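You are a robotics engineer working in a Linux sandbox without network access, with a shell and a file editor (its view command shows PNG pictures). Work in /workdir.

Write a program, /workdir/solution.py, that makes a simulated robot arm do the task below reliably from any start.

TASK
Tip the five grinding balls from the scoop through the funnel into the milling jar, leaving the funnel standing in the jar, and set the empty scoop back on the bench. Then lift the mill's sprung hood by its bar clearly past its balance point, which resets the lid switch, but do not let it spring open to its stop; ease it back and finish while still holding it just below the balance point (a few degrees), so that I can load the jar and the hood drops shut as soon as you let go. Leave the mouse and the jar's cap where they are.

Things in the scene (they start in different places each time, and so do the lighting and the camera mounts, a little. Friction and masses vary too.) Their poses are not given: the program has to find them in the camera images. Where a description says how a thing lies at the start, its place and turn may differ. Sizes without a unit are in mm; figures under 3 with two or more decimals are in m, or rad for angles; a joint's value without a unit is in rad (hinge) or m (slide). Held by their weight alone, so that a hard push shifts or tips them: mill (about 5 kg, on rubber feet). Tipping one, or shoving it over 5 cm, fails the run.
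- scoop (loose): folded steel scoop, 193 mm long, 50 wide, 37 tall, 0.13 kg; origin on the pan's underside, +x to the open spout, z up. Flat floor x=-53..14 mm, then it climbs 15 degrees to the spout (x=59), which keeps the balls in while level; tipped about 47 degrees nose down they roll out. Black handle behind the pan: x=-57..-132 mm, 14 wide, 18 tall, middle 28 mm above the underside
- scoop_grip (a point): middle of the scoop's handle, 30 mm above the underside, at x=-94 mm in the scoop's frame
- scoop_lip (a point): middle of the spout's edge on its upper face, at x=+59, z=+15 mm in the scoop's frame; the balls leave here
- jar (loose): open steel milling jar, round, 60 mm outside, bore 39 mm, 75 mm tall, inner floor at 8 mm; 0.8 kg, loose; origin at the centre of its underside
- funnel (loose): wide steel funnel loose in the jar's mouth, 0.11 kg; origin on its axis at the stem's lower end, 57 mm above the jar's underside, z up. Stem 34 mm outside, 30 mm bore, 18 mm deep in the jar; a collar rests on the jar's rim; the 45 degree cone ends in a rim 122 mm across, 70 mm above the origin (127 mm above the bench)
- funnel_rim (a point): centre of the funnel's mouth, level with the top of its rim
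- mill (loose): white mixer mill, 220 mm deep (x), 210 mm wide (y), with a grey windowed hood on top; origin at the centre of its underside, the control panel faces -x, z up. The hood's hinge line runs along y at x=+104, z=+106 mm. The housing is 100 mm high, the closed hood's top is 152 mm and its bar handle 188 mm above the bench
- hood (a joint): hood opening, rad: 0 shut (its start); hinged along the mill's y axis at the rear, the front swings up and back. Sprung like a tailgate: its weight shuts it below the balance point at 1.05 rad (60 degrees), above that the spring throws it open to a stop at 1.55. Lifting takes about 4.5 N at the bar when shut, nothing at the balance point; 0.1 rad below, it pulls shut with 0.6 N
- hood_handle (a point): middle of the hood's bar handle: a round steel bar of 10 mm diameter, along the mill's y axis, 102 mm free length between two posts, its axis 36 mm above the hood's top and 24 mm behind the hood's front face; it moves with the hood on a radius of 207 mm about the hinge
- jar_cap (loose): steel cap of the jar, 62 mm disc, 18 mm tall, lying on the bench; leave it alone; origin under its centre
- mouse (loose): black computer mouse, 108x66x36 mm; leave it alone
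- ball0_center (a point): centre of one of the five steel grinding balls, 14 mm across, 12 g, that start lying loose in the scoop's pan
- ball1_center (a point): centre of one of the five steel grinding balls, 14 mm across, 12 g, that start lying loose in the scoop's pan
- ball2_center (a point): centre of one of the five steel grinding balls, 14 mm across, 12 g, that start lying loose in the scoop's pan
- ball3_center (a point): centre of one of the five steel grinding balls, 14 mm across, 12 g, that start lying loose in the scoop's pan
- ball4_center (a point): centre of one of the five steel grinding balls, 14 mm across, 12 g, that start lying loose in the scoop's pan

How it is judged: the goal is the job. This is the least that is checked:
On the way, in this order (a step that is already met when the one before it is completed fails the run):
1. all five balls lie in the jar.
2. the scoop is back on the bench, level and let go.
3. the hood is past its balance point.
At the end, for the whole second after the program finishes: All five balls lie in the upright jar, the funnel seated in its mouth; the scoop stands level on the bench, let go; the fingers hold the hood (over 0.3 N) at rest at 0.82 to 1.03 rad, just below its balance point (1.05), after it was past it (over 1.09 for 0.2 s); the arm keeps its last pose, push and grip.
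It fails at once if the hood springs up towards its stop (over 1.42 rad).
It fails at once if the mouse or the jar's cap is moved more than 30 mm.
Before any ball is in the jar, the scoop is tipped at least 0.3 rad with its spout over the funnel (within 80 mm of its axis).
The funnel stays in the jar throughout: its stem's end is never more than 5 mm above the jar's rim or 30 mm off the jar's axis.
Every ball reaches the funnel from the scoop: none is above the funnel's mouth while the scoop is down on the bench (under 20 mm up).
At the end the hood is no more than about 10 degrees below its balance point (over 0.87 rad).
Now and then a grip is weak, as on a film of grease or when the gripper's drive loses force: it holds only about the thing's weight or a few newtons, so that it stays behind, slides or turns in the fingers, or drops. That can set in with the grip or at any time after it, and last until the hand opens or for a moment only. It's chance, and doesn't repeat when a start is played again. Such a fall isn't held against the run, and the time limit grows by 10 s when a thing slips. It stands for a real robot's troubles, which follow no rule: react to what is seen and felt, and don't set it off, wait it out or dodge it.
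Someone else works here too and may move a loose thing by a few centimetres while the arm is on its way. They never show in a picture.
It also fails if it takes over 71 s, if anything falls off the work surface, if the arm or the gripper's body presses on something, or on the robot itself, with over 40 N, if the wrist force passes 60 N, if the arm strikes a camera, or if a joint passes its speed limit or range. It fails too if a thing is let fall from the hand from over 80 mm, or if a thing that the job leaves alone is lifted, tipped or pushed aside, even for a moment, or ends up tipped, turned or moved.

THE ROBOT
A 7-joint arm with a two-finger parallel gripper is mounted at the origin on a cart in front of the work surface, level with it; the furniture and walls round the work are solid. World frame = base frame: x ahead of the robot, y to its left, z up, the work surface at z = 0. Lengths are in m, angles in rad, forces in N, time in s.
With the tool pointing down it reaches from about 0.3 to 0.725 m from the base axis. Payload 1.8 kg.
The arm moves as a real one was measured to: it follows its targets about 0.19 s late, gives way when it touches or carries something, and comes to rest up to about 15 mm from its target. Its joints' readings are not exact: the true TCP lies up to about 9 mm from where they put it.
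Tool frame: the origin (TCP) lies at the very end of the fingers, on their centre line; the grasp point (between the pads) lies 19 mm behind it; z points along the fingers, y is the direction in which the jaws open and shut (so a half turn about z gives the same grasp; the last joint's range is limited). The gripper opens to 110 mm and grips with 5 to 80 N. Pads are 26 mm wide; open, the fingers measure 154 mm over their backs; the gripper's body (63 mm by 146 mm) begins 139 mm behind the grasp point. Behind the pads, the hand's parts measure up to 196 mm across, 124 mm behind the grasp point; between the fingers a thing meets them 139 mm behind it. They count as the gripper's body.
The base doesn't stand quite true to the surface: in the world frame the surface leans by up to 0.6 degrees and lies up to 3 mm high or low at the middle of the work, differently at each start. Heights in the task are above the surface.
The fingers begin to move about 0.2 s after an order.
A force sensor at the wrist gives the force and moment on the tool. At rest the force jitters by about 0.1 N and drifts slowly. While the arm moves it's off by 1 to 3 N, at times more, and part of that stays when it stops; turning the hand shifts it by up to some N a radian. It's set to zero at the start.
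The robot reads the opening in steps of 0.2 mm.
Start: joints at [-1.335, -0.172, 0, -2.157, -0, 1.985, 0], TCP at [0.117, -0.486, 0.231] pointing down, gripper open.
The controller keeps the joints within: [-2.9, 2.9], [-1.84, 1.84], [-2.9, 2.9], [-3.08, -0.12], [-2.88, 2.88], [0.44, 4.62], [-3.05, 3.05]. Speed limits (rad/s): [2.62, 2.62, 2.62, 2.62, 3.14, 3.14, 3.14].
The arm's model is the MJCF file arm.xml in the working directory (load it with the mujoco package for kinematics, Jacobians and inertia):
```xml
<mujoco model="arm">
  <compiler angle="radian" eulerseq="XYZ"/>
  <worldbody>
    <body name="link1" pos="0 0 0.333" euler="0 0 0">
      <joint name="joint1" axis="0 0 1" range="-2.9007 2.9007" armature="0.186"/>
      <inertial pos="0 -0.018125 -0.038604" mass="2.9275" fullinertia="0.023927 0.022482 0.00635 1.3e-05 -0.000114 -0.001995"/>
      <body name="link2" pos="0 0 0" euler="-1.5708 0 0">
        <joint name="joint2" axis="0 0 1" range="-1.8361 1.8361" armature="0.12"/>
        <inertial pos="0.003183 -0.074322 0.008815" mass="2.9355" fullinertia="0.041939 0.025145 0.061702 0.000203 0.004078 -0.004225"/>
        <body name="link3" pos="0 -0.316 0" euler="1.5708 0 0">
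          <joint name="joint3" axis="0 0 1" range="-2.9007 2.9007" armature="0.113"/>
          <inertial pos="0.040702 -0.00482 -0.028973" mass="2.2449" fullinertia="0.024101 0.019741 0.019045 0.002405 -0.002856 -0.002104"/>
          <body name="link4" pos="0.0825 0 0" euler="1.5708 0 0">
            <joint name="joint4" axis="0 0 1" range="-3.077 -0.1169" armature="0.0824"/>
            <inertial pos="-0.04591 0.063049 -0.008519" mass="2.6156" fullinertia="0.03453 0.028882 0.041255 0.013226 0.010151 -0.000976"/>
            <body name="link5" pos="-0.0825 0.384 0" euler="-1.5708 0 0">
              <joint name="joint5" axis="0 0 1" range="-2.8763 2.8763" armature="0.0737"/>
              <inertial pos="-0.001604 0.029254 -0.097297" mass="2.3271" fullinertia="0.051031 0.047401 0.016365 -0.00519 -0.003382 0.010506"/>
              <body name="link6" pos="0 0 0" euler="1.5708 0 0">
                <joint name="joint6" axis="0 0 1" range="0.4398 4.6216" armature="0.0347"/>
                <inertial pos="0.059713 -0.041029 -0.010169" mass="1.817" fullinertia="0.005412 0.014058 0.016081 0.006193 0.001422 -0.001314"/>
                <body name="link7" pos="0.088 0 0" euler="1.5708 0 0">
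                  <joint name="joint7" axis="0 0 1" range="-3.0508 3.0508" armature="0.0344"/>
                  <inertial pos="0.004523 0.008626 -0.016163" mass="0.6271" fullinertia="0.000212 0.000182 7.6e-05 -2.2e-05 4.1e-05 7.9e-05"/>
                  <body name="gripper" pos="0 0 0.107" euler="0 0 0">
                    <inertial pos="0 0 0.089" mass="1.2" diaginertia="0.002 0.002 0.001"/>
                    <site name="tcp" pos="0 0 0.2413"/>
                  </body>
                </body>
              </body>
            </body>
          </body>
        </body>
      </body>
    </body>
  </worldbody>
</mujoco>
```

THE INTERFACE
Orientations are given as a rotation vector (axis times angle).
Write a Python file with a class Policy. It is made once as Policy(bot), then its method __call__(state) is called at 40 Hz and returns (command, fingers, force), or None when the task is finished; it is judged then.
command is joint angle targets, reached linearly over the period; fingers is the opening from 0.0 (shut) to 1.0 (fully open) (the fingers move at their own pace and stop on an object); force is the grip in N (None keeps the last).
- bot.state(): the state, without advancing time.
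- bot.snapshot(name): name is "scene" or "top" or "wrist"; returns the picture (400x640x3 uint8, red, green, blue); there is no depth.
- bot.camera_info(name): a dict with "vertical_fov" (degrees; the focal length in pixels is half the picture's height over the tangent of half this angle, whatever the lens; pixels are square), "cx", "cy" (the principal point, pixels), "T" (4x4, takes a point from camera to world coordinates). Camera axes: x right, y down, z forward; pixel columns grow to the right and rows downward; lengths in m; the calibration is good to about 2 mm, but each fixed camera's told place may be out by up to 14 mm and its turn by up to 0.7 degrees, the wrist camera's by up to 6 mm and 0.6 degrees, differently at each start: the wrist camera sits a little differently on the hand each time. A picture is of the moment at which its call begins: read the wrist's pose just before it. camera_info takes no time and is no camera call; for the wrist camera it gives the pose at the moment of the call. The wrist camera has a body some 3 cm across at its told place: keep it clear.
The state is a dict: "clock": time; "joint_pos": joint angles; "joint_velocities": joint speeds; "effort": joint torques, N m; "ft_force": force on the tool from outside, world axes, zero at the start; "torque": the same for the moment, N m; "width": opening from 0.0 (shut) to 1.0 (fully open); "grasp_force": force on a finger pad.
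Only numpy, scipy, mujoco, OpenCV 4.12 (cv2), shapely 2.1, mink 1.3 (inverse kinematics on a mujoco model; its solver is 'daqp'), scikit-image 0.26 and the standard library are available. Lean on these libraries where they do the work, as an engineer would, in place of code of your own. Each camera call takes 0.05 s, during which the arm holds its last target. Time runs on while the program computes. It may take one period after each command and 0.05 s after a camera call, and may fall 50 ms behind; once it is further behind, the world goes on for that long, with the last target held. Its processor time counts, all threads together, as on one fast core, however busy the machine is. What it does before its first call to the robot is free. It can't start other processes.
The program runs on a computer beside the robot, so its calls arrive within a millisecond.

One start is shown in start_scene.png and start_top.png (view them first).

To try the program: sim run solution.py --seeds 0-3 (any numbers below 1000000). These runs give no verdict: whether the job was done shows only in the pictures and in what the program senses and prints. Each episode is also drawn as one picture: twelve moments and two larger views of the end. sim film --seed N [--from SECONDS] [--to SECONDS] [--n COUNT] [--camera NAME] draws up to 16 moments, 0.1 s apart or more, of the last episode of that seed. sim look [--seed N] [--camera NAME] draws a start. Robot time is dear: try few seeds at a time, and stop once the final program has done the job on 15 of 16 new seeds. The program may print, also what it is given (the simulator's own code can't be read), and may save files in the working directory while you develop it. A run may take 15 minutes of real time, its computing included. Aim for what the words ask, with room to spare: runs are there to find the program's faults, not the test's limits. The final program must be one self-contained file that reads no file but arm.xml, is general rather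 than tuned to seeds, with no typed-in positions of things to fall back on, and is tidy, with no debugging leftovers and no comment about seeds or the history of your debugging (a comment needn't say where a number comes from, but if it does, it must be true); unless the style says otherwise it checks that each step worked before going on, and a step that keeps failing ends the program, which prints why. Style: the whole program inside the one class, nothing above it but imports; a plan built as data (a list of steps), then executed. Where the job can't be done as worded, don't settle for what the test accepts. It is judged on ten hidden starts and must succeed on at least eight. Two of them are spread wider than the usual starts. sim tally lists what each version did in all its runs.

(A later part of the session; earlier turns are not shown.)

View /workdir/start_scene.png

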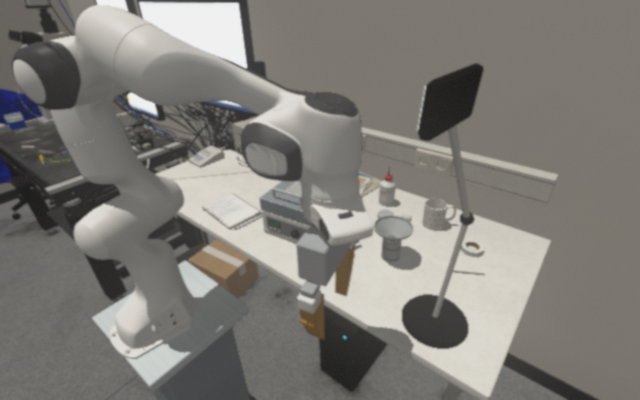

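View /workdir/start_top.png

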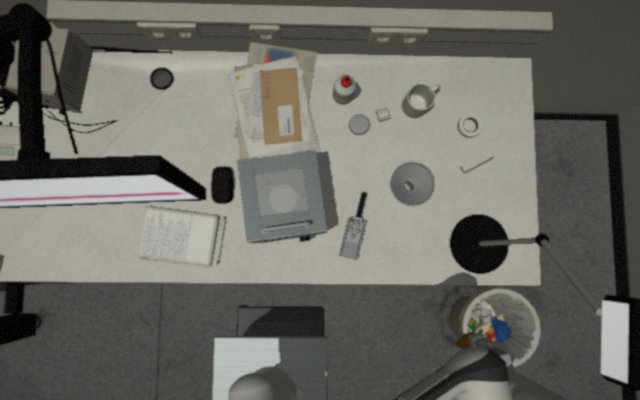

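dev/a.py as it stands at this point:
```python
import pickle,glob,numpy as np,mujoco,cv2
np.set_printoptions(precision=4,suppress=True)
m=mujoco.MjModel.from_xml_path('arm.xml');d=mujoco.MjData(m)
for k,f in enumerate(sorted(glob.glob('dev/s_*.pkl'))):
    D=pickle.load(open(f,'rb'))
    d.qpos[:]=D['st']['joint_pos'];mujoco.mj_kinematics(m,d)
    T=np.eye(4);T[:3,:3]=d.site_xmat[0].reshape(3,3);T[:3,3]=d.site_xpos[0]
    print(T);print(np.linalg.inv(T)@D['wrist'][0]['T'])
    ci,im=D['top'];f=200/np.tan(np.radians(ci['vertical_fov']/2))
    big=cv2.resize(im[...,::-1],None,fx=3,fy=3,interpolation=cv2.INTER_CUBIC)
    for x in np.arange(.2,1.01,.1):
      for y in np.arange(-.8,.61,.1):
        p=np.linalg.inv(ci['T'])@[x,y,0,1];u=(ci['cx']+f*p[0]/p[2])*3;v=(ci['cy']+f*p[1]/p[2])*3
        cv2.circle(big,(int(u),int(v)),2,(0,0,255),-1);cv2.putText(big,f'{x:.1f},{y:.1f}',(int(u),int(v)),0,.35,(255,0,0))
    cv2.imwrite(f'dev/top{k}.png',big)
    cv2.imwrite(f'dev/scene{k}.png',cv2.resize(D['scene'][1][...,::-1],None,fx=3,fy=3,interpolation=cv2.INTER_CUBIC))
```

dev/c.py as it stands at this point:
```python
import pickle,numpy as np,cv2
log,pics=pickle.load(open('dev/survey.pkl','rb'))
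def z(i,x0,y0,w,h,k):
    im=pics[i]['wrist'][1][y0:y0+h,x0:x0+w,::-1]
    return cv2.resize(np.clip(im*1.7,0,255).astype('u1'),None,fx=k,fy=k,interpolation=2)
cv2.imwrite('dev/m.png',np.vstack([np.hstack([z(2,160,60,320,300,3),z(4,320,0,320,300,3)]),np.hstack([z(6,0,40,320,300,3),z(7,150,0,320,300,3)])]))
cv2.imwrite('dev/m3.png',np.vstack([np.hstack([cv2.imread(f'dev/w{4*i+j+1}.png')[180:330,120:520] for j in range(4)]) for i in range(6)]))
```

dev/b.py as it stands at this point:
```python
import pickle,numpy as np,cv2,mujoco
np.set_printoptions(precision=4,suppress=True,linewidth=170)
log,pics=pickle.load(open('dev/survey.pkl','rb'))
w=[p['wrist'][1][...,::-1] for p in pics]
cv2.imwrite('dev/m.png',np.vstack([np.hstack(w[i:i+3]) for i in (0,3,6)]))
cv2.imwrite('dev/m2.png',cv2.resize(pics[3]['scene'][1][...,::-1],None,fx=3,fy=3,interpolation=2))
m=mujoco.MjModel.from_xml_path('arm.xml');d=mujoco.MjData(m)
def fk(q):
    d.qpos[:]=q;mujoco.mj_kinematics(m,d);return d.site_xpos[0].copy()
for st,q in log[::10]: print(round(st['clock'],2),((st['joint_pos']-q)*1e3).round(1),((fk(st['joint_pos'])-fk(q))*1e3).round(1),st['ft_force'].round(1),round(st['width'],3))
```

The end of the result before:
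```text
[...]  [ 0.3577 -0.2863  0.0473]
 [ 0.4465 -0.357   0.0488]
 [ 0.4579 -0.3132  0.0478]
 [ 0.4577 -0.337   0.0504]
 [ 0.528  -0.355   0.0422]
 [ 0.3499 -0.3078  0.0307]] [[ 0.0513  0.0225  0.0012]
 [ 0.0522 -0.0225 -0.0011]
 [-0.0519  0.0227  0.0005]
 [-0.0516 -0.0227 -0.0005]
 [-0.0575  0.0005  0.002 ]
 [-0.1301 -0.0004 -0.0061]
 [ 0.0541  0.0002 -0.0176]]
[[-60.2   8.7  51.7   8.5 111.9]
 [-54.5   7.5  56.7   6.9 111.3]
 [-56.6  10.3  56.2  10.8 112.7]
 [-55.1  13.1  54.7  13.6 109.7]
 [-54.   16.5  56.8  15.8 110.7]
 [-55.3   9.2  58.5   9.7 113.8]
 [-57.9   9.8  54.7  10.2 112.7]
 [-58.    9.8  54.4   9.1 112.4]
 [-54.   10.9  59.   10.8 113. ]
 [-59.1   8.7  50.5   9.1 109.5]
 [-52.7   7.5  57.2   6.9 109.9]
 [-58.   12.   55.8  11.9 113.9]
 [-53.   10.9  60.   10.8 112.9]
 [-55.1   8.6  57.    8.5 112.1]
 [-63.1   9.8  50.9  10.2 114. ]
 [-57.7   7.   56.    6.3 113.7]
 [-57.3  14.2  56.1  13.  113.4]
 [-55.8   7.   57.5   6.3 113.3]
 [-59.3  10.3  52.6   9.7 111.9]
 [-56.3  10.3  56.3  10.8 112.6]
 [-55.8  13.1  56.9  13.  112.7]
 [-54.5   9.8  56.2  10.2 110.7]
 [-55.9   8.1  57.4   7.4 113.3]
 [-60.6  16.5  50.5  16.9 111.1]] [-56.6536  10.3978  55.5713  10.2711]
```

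```bash
cd /workdir; cat > solution.py <<'E'
from collections import Counter, deque
from itertools import product
from types import SimpleNamespace

import cv2
import mink
import mujoco
import numpy as np
from scipy.interpolate import PchipInterpolator
from scipy.optimize import least_squares
from scipy.spatial.transform import Rotation


class Policy:
    """Pours the balls into the jar, puts the scoop back, then works the mill's hood.

    The plan is a list of steps. Each step is a generator that yields once per control
    period and raises Failed if its check does not hold. Poses are 4x4 matrices.
    """

    class Failed(Exception):
        """A step did not have the effect it should have had."""

    PERIOD = 0.025
    LAG_PERIODS = 8
    FULL_OPENING = 0.110
    SEARCH_AREA = (0.53, -0.15, 0.28, 0.42)  # bench within reach: middle x, y and half sizes

    GRIP_POINT = (-0.084, 0.0, 0.028)  # on the scoop's handle, near the pan for a short lever
    GRIP_DEPTH = 0.015
    LIP = (0.059, 0.0, 0.015)
    RIM_HEIGHT = 0.127
    POUR_TILT = 1.0
    SCOOP_OPENING = 0.050
    SCOOP_FORCE = 60.0

    HINGE = (0.104, 0.0, 0.106)
    BAR = (-0.086, 0.0, 0.188)
    BAR_DEPTH = 0.017
    BAR_OPENING = 0.045
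    BAR_FORCE = 25.0
    HOOD_PAST = 1.22
    HOOD_HOLD = 0.965

    # ------------------------------------------------------------------ plan

    def __init__(self, bot):
        cv2.setNumThreads(1)
        self.bot = bot
        self.shapes = self.build_shapes()
        self.model = self.build_model()
        self.data = mujoco.MjData(self.model)
        arm = mujoco.MjModel.from_xml_path("arm.xml")
        self.configuration = mink.Configuration(arm)
        self.ik_task = mink.FrameTask("tcp", "site", 1.0, 0.3, lm_damping=0.3)
        self.ik_limits = [mink.ConfigurationLimit(arm, min_distance_from_limits=0.12)]
        self.things = {}
        self.camera_shift = np.eye(4)
        self.opening, self.force = self.FULL_OPENING, self.SCOOP_FORCE
        self.bias, self.integrating = np.zeros(7), True
        self.state = self.reference = self.history = None
        self.grasp = self.route = self.in_hand = None

        plan = [
            # name, action, what to do if it fails, the step to go on from then
            ("survey", self.survey, self.settle, "survey"),
            ("plan pour", self.plan_pour, self.settle, "plan pour"),
            ("grasp scoop", self.grasp_scoop, self.withdraw, "plan pour"),
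            ("lift scoop", self.lift_scoop, self.put_scoop_down, "plan pour"),
            ("carry scoop", self.carry_scoop, self.put_scoop_down, "plan pour"),
            ("pour", self.pour, self.put_scoop_down, "plan pour"),
            ("put scoop down", self.put_scoop_down, self.withdraw, "inspect"),
            ("inspect", self.inspect, self.settle, "inspect"),
            ("grasp bar", self.grasp_bar, self.withdraw, "grasp bar"),
            ("lift hood", self.lift_hood, self.withdraw, "grasp bar"),
            ("ease hood back", self.ease_hood_back, self.withdraw, "grasp bar"),
        ]
        self.runner = self.execute(plan)

    def __call__(self, state):
        self.state = state
        if self.reference is None:
            self.reference = np.array(state["joint_pos"])
            self.history = deque([self.reference], maxlen=self.LAG_PERIODS)
        try:
            next(self.runner)
        except StopIteration:
            return None
        if self.integrating:  # takes out the error that joint friction and the load leave
            error = np.clip(self.history[0] - state["joint_pos"], -0.02, 0.02)
            self.bias = np.clip(self.bias + 3.0 * self.PERIOD * error, -0.045, 0.045)
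        self.history.append(self.reference)
        return self.reference + self.bias, self.opening / self.FULL_OPENING, self.force

    def execute(self, plan, tries=3):
        names = [step[0] for step in plan]
        failures = Counter()
        index = 0
        while index < len(plan):
            name, action, recover, resume = plan[index]
            try:
                yield from action()
                index += 1
                continue
            except self.Failed as why:
                print(f"{name}: {why}")
            failures[name] += 1
            try:
                yield from recover()
            except self.Failed as why:
                print(f"stopping, no way to recover from '{name}': {why}")
                return
            if failures[name] == tries:
                print(f"stopping, '{name}' failed {tries} times")
                return
            index = names.index(resume)

    def require(self, condition, why):
        if not condition:
            raise self.Failed(why)

    #STEPS

    # ---------------------------------------------------------------- motion

    def tool(self, joints=None):
        self.configuration.update(self.state["joint_pos"] if joints is None else joints)
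        return self.configuration.get_transform_frame_to_world("tcp", "site").as_matrix()

    def gap(self):
        return self.state["width"] * self.FULL_OPENING

    def solve(self, pose, seed):
        """Joint angles near the seed that put the tool at the pose."""
        self.ik_task.set_target(mink.SE3.from_matrix(pose))
        self.configuration.update(seed)
        previous = np.inf
        for _ in range(40):
            error = np.linalg.norm(self.ik_task.compute_error(self.configuration) * self.ik_task.cost)
            if error < 3e-4 or error > 0.97 * previous:
                break
            previous = error
            step = mink.solve_ik(self.configuration, [self.ik_task], 1.0, "daqp",
                                 damping=1e-4, limits=self.ik_limits)
            self.configuration.integrate_inplace(step, 1.0)
        self.require(error < 3e-3, "the pose is out of reach")
        return self.configuration.q.copy()

    def trace(self, poses, start):
        """Joint path from the start through the tool poses."""
        path = [start]
        for pose in poses:
            path.append(self.solve(pose, path[-1]))
        return np.array(path)

    def postures(self, pose):
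        """Elbow-up solutions for a pose: two where the last joint can wind either way."""
        wrist = self.apply(pose, (0, 0, -0.3))
        bearing = np.arctan2(wrist[1], wrist[0])
        twist = (bearing - self.heading(pose)) % (2 * np.pi)
        for winding in (twist, twist - 2 * np.pi):
            if abs(winding) < 3.6:
                seed = np.array([bearing, 0.2, 0, -1.9, 0, 2.1, np.clip(winding, -2.6, 2.6)])
                try:
                    yield self.solve(pose, seed)
                except self.Failed:
                    continue

    def follow(self, path, duration, stop=None):
        """Runs smoothly along a joint path. Returns True if stop() cut it short."""
        curve = PchipInterpolator(np.linspace(0, 1, len(path)), path)

        def sample(count):
            return curve((1 - np.cos(np.linspace(0, np.pi, count + 1))) / 2)

        duration = max(duration, 50 * np.abs(np.diff(sample(50), axis=0)).max() / 1.9)
        for self.reference in sample(int(np.ceil(duration / self.PERIOD)))[1:]:
            yield
            if stop and stop():
                return True
        return False

    def glide(self, pose, duration, stop=None):
        """Moves the tool in a straight line."""
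        poses = self.line(self.tool(self.reference), pose, 8)
        return (yield from self.follow(self.trace(poses, self.reference), duration, stop))

    def travel(self, goal):
        """Moves the empty hand to a posture, by a raised detour if the direct way is tight."""
        def route(rise, inward):
            middle = (self.reference + goal) / 2
            pose = self.tool(middle)
            pose[:3, 3] = pose[:3, 3] * (1 - inward, 1 - inward, 1) + (0, 0, rise)
            knots = [self.reference, self.solve(pose, middle), goal]
            path = PchipInterpolator([0, 0.5, 1], knots)(np.linspace(0, 1, 21))
            return self.risk(path[1:]) + 2 * (rise + inward), path

        path = self.best(route, product((0, 0.06, 0.14, 0.24), (0, 0.2)), "no clear way there")
        yield from self.follow(path, 0.6 + 2.5 * self.distance(self.tool(goal), self.tool()))

    def wait(self, duration):
        for _ in range(round(duration / self.PERIOD)):
            yield

    def settle(self):
        yield from self.wait(0.3)
        for _ in range(20):
            if np.abs(self.state["joint_velocities"]).max() < 0.015:
                break
            yield

    def touch_guard(self, limit):
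        """A stop condition: something pushes the tool up by more than the limit."""
        rest = self.state["ft_force"][2]
        return lambda: self.state["ft_force"][2] - rest > limit

    def close_on(self, thickness, force):
        self.opening, self.force = 0.0, force
        yield from self.wait(0.7)
        self.require(abs(self.gap() - thickness) < 0.004, "the fingers did not close on the handle")

    def withdraw(self):
        """Lets go and backs out upwards."""
        if self.opening == 0:
            self.opening = max(self.BAR_OPENING, self.gap() + 0.015)
            yield from self.wait(0.55)
        self.in_hand, self.integrating = None, True
        start = self.tool(self.reference)
        clear = start @ self.pose((0, 0, -0.05))
        above = self.pose((0, 0, max(0.02, 0.17 - clear[2, 3]))) @ clear
        poses = self.line(start, clear, 3) + self.line(clear, above, 4)
        yield from self.follow(self.trace(poses, self.reference), 1.0)

    # ------------------------------------------------------------- clearance

    @staticmethod
    def build_model():
        """The arm with rough collision shapes, the furniture, and the things that stand tall."""
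        spec = mujoco.MjSpec.from_file("arm.xml")
        for name in ("mill", "funnel", "scoop"):
            body = spec.worldbody.add_body(name=name)
            body.add_freejoint(name=name)
        kind = mujoco.mjtGeom
        box, capsule, cylinder = kind.mjGEOM_BOX, kind.mjGEOM_CAPSULE, kind.mjGEOM_CYLINDER
        moving = [
            ("link4", capsule, (0.065, 0.06, 0), (0, 0, 0)),
            ("link5", capsule, (0.07, 0.12, 0), (0, 0.03, -0.12)),
            ("link7", capsule, (0.055, 0.05, 0), (0, 0, 0)),
            ("link7", cylinder, (0.085, 0.025, 0), (0, 0, 0.08)),
            ("gripper", box, (0.032, 0.075, 0.055), (0, 0, 0.055)),
            ("gripper", box, (0.02, 0.02, 0.02), (0.067, 0, 0.02)),
            ("gripper", box, (0.016, 0.055, 0.03), (0, 0, 0.14)),
            ("gripper", box, (0.013, 0.044, 0.035), (0, 0, 0.205)),
            ("scoop", box, (0.096, 0.025, 0.018), (-0.036, 0, 0.018)),
        ]
        standing = [
            ("mill", box, (0.112, 0.106, 0.076), (0, 0, 0.076)),
            ("mill", box, (0.006, 0.062, 0.02), (-0.086, 0, 0.173)),
            ("funnel", cylinder, (0.061, 0.015, 0), (0, 0, 0.112)),
            ("funnel", cylinder, (0.032, 0.05, 0), (0, 0, 0.05)),
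            ("world", capsule, (0.09, 0.17, 0), (0, 0, 0.17)),  # the arm's own column
            ("world", capsule, (0.025, 0.18, 0), (0.424, -0.62, 0.18)),  # lamp pole
            ("world", box, (0.09, 0.03, 0.11), (0.34, -0.635, 0.45)),  # lamp arm
            ("world", box, (0.08, 0.05, 0.06), (0.27, -0.61, 0.61)),  # lamp head
            ("world", box, (0.04, 0.3, 0.2), (0.53, 0.415, 0.61)),  # monitor
        ]
        for group, geoms in enumerate((standing, moving)):
            for body, shape, size, place in geoms:
                spec.body(body).add_geom(type=shape, size=size, pos=place, contype=group,
                                         conaffinity=1 - group, margin=0.05 * group)
        return spec.compile()

    def risk(self, path, in_hand=None, ignore=None):
        """Penalty for how near a joint path comes to obstacles, joint limits and full stretch."""
        def put(name, pose):
            if pose is None or name == ignore:
                pose = self.pose((0, 0, 5 if name == "scoop" else -5))
            self.data.joint(name).qpos = np.roll(mink.SE3.from_matrix(pose).wxyz_xyz, 3)

        put("mill", self.things["mill"])
        put("funnel", self.things["funnel"])
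        put("scoop", None)
        clearance = 0.05
        for joints in path:
            self.data.qpos[:7] = joints
            if in_hand is not None:
                put("scoop", self.tool(joints) @ in_hand)
            mujoco.mj_kinematics(self.model, self.data)
            mujoco.mj_collision(self.model, self.data)
            clearance = self.data.contact.dist.min(initial=clearance)
        low, high = self.model.jnt_range[:7].T
        room = np.minimum(path - low, high - path).min()
        stretch = max(0, np.max(path, axis=0)[3] + 1.1)
        return (12 * (1 - clearance / 0.05) ** 3 + 50 * (clearance < 0)
                + 4 * max(0, 0.3 - room) + 12 * stretch ** 2)

    def best(self, rate, options, why):
        """The result of the cheapest option that can be reached; rate gives (cost, result)."""
        rated = []
        for option in options:
            try:
                rated.append(rate(*option))
            except self.Failed:
                continue
        self.require(rated, why)
        return min(rated, key=lambda entry: entry[0])[1]

    # ---------------------------------------------------------------- vision

    @staticmethod
    def build_shapes():
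        """Each thing's edges as points with tangents, the height most lie at, and its black parts."""
        def edge(start, end, count):
            start, end = np.array(start) / 1000, np.array(end) / 1000
            points = start + np.outer((np.arange(count) + 0.5) / count, end - start)
            return np.hstack([points, np.tile((end - start) / np.linalg.norm(end - start), (count, 1))])

        def along(x0, x1, y, z, count):
            return np.vstack([edge((x0, side, z), (x1, side, z), count) for side in (-y, y)])

        def across(x, y, z, count):
            return edge((x, -y, z), (x, y, z), count)

        def circle(radius, z, count):
            angle = np.linspace(0, 2 * np.pi, count, endpoint=False)
            c, s, one = np.cos(angle), np.sin(angle), np.ones(count)
            return np.c_[radius * c / 1000, radius * s / 1000, z * one / 1000, -s, c, 0 * one]

        def shape(height, edges, black=np.empty((0, 6))):
            edges = np.vstack(edges)
            return SimpleNamespace(height=height, points=edges[:, :3], tangents=edges[:, 3:],
                                   black=black[:, :3])

        return {
            "scoop": shape(0.033, [along(-128, -60, 7, 33, 16), across(-132, 5, 32, 5),
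                                   across(-58.5, 6, 36, 4), along(-52, 55, 25, 33, 20),
                                   across(-53, 24, 33, 8), across(59, 21, 15, 12)],
                           black=along(-126, -64, 2, 35, 16)),
            "funnel": shape(0.127, [circle(61, 126, 90), circle(15, 82, 20)]),
            "mill": shape(0.152, [along(-108, 108, 105, 151, 24), across(-110, 103, 151, 24),
                                  across(110, 103, 151, 24), along(-47, 64, 64, 152, 14),
                                  across(-48, 62, 152, 14), across(65, 62, 152, 14),
                                  across(-91, 55, 188, 14), across(-81, 55, 188, 14)]),
        }

    def look(self, camera):
        """Takes a picture, with its camera's model and a mask of what the fingers leave free."""
        self.state = self.bot.state()
        info = self.bot.camera_info(camera)
        image = cv2.GaussianBlur(self.bot.snapshot(camera).astype(np.float32), (0, 0), 0.7)
        focal = image.shape[0] / 2 / np.tan(np.radians(info["vertical_fov"]) / 2)
        view = SimpleNamespace(image=image, pose=np.array(info["T"]), tool=self.tool(),
                               lens=np.array([[focal, 0, info["cx"]], [0, focal, info["cy"]], [0, 0, 1]]),
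                               free=np.ones(image.shape[:2], np.float32))
        if camera == "wrist":
            view.pose = view.pose @ self.camera_shift
            orange = (image[..., 0] > 1.5 * image[..., 2] + 6).astype(np.uint8)
            orange[:170] = 0
            view.fingers = cv2.morphologyEx(orange, cv2.MORPH_OPEN, np.ones((3, 3)))
            view.free -= cv2.dilate(view.fingers, np.ones((9, 9)))
        return view

    def calibrate_wrist_camera(self):
        """Shifts the camera's told place so that the open fingertips appear where they are."""
        self.camera_shift = np.eye(4)
        view = self.look("wrist")
        rows, columns = np.nonzero(view.fingers)
        seen = []
        for side in (-1, 1):
            own = side * (columns - view.lens[0, 2]) > 0
            self.require(own.sum() > 5000, "the wrist camera does not see both fingers")
            top = rows[own].min()
            inner = [(side * columns[own & (rows == row)]).min(initial=1000)
                     for row in range(top + 8, top + 38)]
            seen += [side * (np.mean(inner) - 0.5), top]
        tips = self.apply(view.tool, [(x, y, 0) for y in (-0.056, 0.056) for x in (-0.002, 0.0105)])
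        told = view.pose

        def mismatch(shift):
            view.pose = told @ self.pose(shift)
            return self.project(view, tips)[range(4), [0, 1, 0, 1]] - seen

        shift = least_squares(mismatch, np.zeros(3), x_scale=0.001).x
        if np.linalg.norm(shift) < 0.012:
            self.camera_shift = self.pose(shift)

    @staticmethod
    def project(view, points):
        pixels = (points - view.pose[:3, 3]) @ view.pose[:3, :3] @ view.lens.T
        return pixels[..., :2] / np.maximum(pixels[..., 2:], 1e-3)

    @staticmethod
    def sample(image, pixels):
        """Picture values at a list or grid of pixels, zero outside the picture."""
        grid = pixels.astype(np.float32).reshape(len(pixels), -1, 2)
        return cv2.remap(image, grid, None, cv2.INTER_LINEAR).reshape(pixels.shape[:-1] + image.shape[2:])

    def find_edges(self, view, shape, pose, reach):
        """Searches across each of a shape's edges, up to reach pixels, for the picture's edge."""
        pixels = self.project(view, self.apply(pose, shape.points))
        tangents = self.project(view, self.apply(pose, shape.points + 1e-3 * shape.tangents)) - pixels
        tangents /= np.linalg.norm(tangents, axis=1, keepdims=True) + 1e-9
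        normals = tangents[:, ::-1] * (1, -1)
        offsets = np.arange(-reach - 0.5, reach + 0.6, 0.25)
        probes = pixels[:, None] + offsets[:, None] * normals[:, None]

        def contrast(direction):
            ahead, behind = (self.sample(view.image, probes + s * direction[:, None]) for s in (1, -1))
            return np.linalg.norm((ahead - behind) / (ahead + behind + 60), axis=2)

        step = contrast(normals)
        peak = (step >= np.roll(step, 1, 1)) & (step >= np.roll(step, -1, 1)) & (np.abs(offsets) <= reach)
        strength = np.maximum(step - 1.5 * contrast(tangents), 0)
        merit = peak * strength / (strength + 0.03) * np.exp(-0.5 * (offsets / reach) ** 2)
        visible = self.sample(view.free, probes).min(axis=1) > 0.99
        return SimpleNamespace(pixels=probes[np.arange(len(probes)), merit.argmax(axis=1)],
                               normals=normals, merit=merit.max(axis=1) * visible, visible=visible)

    def agreement(self, view, shape, pose):
        """From 0 to 1: how well the picture bears out the shape at this pose."""
        edges = self.find_edges(view, shape, pose, 1.5)
        score = edges.merit.sum() / max(edges.visible.sum(), 0.3 * len(shape.points))
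        if len(shape.black):
            pixels = self.project(view, self.apply(pose, shape.black))
            score *= 0.5 + 0.5 * np.mean(self.sample(view.image, pixels)[:, 2] < 60)
        return score

    def refine(self, view, shape, guess, slack, pivot=(0, 0, 0)):
        """Fits a pose to the edges. slack: likely error along and about the thing's own axes."""
        slack, to_pivot, from_pivot = np.array(slack), guess @ self.pose(pivot), self.pose(-np.array(pivot))
        loose = np.flatnonzero(slack)

        def moved(amounts):
            change, motion = np.zeros(6), np.eye(4)
            change[loose] = amounts * slack[loose]
            motion[:3, :3], motion[:3, 3] = cv2.Rodrigues(change[3:])[0], change[:3]
            return to_pivot @ motion @ from_pivot

        def residuals(amounts, edges):
            miss = self.project(view, self.apply(moved(amounts), shape.points)) - edges.pixels
            return np.r_[(miss * edges.normals).sum(axis=1) * edges.merit, 0.5 * amounts]

        amounts = np.zeros(len(loose))
        for reach in (5, 3, 2):
            edges = self.find_edges(view, shape, moved(amounts), reach)
            amounts = least_squares(residuals, amounts, args=(edges,), loss="soft_l1",
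                                    f_scale=0.5, max_nfev=8).x
        return self.agreement(view, shape, moved(amounts)), moved(amounts)

    def search(self, view, shape, area, floor, headings, cell):
        """Likely poses of a standing thing, by matching edge directions in a plan view."""
        height, eye = floor + shape.height, view.pose[:3, 3]
        half = int(np.linalg.norm(shape.points[:, :2], axis=1).max() / cell) + 8
        counts = np.round(np.array(area[2:]) / cell).astype(int) + half
        corner = np.array(area[:2]) - counts * cell
        plane = np.c_[(cell, 0, 0), (0, cell, 0), np.r_[corner, height] - eye]
        flat, free = (cv2.warpPerspective(image, view.lens @ view.pose[:3, :3].T @ plane, 2 * counts + 1,
                                          flags=cv2.INTER_LINEAR | cv2.WARP_INVERSE_MAP)
                      for image in (view.image, view.free))
        free = cv2.erode(free, np.ones((5, 5)))
        level = np.log(flat + 30)
        slope = ((cv2.Sobel(level, -1, 1, 0) + 1j * cv2.Sobel(level, -1, 0, 1)) ** 2).sum(axis=2)
        slope *= free / (np.abs(slope) + 0.15)
        features = np.dstack([slope.real, slope.imag, free * (flat[..., 2] < 45)]).astype(np.float32)
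        features = cv2.GaussianBlur(features, (0, 0), 0.8)

        def cells(pose, points):
            rays = self.apply(pose, points) - eye
            return (eye[:2] + rays[:, :2] * (height - eye[2]) / rays[:, 2:] - area[:2]) / cell + half

        scores = []
        for heading in headings:
            pose = self.pose((*area[:2], floor), heading)
            places = cells(pose, shape.points)
            direction = 2 * np.angle((cells(pose, shape.points + 1e-3 * shape.tangents) - places) @ (1, 1j))
            template = np.zeros((2 * half + 1, 2 * half + 1, 3), np.float32)
            marks = ((places, np.cos(direction)), (places, np.sin(direction)), (cells(pose, shape.black), 1))
            for channel, (where, value) in enumerate(marks):
                column, row = np.clip(np.round(where).astype(int), 0, 2 * half).T
                np.add.at(template, (row, column, channel), value)
            scores.append(cv2.matchTemplate(features, template, cv2.TM_CCORR))
        scores, poses = np.array(scores), []
        for _ in range(4):
            turn, row, column = np.unravel_index(scores.argmax(), scores.shape)
            place = corner + (np.array([column, row]) + half) * cell
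            poses.append(self.pose((*place, floor), headings[turn]))
            scores[:, max(row - 3, 0):row + 4, max(column - 3, 0):column + 4] = -np.inf
        return poses

    def find_from_above(self, view, name):
        """Searches the whole bench for a thing in the top camera's picture."""
        shape = self.shapes[name]
        span = {"scoop": np.pi, "mill": 1.2, "funnel": 0}[name]
        guesses = self.search(view, shape, self.SEARCH_AREA, 0, np.arange(-span, span + 0.01, 0.07), 0.0035)
        score, pose = max((self.refine(view, shape, guess, (0.01, 0.01, 0, 0, 0, 0.1 * bool(span)))
                           for guess in guesses), key=lambda fit: fit[0])
        self.require(score > 0.35, f"the top camera does not see the {name}")
        self.things[name] = pose

    def find_nearby(self, view, name, radius=0.07):
        """Updates a thing's pose from a wrist picture. Returns whether it was seen."""
        shape, known = self.shapes[name], self.things[name]
        turns = {"scoop": np.arange(-8, 9) * 0.06, "mill": np.arange(-4, 5) * 0.05, "funnel": np.zeros(1)}[name]
        guesses = self.search(view, shape, (*known[:2, 3], radius, radius), known[2, 3],
                              self.heading(known) + turns, 0.002)
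        slack = (0.01, 0.01, 0.004, 0, 0, 0.1 * turns.any())
        score, pose = max((self.refine(view, shape, guess, slack) for guess in guesses),
                          key=lambda fit: fit[0])
        if score > 0.3:
            self.things[name] = pose
        return score > 0.3

    # -------------------------------------------------------------- geometry

    @staticmethod
    def pose(place=(0, 0, 0), heading=0.0, pitch=0.0, roll=0.0):
        matrix = np.eye(4)
        matrix[:3, 3] = place
        if heading or pitch or roll:
            matrix[:3, :3] = mink.SO3.from_rpy_radians(roll, pitch, heading).as_matrix()
        return matrix

    def pitched(self, pivot, angle):
        """A turn about the y axis through the pivot."""
        return self.pose(pivot, pitch=angle) @ self.pose(-np.array(pivot))

    @staticmethod
    def apply(pose, points):
        return np.asarray(points) @ pose[:3, :3].T + pose[:3, 3]

    @staticmethod
    def heading(pose):
        return np.arctan2(pose[1, 0], pose[0, 0])

    @staticmethod
    def pitch(pose):
        return np.arctan2(-pose[2, 0], pose[2, 2])

    @staticmethod
    def distance(first, second):
        return np.linalg.norm(first[:3, 3] - second[:3, 3])

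    @staticmethod
    def line(start, end, count):
        """Evenly spaced poses after the start, up to the end."""
        shares = np.linspace(0, 1, count + 1)[1:, None]
        turn = Rotation.from_matrix(end[:3, :3] @ start[:3, :3].T).as_rotvec()
        poses = np.tile(np.eye(4), (count, 1, 1))
        poses[:, :3, :3] = Rotation.from_rotvec(shares * turn).as_matrix() @ start[:3, :3]
        poses[:, :3, 3] = start[:3, 3] + shares * (end[:3, 3] - start[:3, 3])
        return list(poses)
E
cat > dev/off.py <<'E'
import sys,pickle,numpy as np,cv2,time,glob
sys.path.insert(0,'.')
from solution import Policy
np.set_printoptions(precision=4,suppress=True,linewidth=170)
class Bot:
    def set(s,q,cams): s.q=q;s.c=cams
    def state(s): return {'joint_pos':s.q}
    def camera_info(s,n): return s.c[n][0]
    def snapshot(s,n): return s.c[n][1]
bot=Bot();P=Policy(bot)
fits=[];_r=P.refine
def r(*a,**k):
    o=_r(*a,**k);fits.append(o);return o
P.refine=r
def draw(im,view,name,pose,k=1,col=(0,0,255)):
    for u,v in P.project(view,P.apply(pose,P.shapes[name].points)):
        if abs(u)<2e3 and abs(v)<2e3: cv2.circle(im,(int((u+.5)*k),int((v+.5)*k)),1,col,-1)
def tile(ims,n,f='dev/m.png'):
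    ims=list(ims)+[ims[0]*0]*(-len(ims)%n)
    cv2.imwrite(f,np.vstack([np.hstack(ims[i:i+n]) for i in range(0,len(ims),n)]))
def margin():
    b=max(fits,key=lambda f:f[0]);o=[f[0] for f in fits if P.distance(f[1],b[1])>.006];fits.clear()
    return f'{b[0]:.2f}/{max(o,default=0):.2f} {b[1][:3,3]} {P.heading(b[1]):.3f}'
E
cat > dev/e.py <<'E'
from off import *
log,pics=pickle.load(open('dev/survey.pkl','rb'))
ims=[];lay=[]
for s in range(60):
    im=cv2.imread(f'dev/t{s}.png');bot.set(pics[0]['q'],{'top':(pics[0]['top'][0],im[...,::-1].copy())})
    v=P.look('top');t=time.process_time();o=[]
    for n in('scoop','funnel','mill'):
        try:P.find_from_above(v,n);draw(im,v,n,P.things[n])
        except P.Failed as e:print(e)
        o.append(margin())
    print(s,*o,round(time.process_time()-t,2),sep=' | ');ims.append(im[110:310,210:530]);lay.append(dict(P.things))
tile(ims,6);pickle.dump(lay,open('dev/lay.pkl','wb'))
bot.set(pics[0]['q'],pics[0]);P.calibrate_wrist_camera();print(P.camera_shift[:3,3])
ims=[]
for i,p in enumerate(pics[1:]):
    bot.set(p['q'],p);v=P.look('wrist');im=p['wrist'][1][...,::-1].copy()
    for n in('scoop','funnel','mill'):
        P.things=dict(lay[0]);t=time.process_time()
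        if P.find_nearby(v,n):draw(im,v,n,P.things[n])
        print(i+1,n,margin(),round(time.process_time()-t,2))
    ims.append(im)
tile(ims,3,'dev/m2.png')
E
python dev/e.py
```

View /workdir/dev/m.png

View /workdir/dev/m2.png

```text
Traceback (most recent call last):
  File "/workdir/dev/e.py", line 1, in <module>
    from off import *
  File "/workdir/dev/off.py", line 10, in <module>
    bot=Bot();P=Policy(bot)
                ~~~~~~^^^^^
  File "/workdir/solution.py", line 66, in __init__
    ("survey", self.survey, self.settle, "survey"),
               ^^^^^^^^^^^
AttributeError: 'Policy' object has no attribute 'survey'
```

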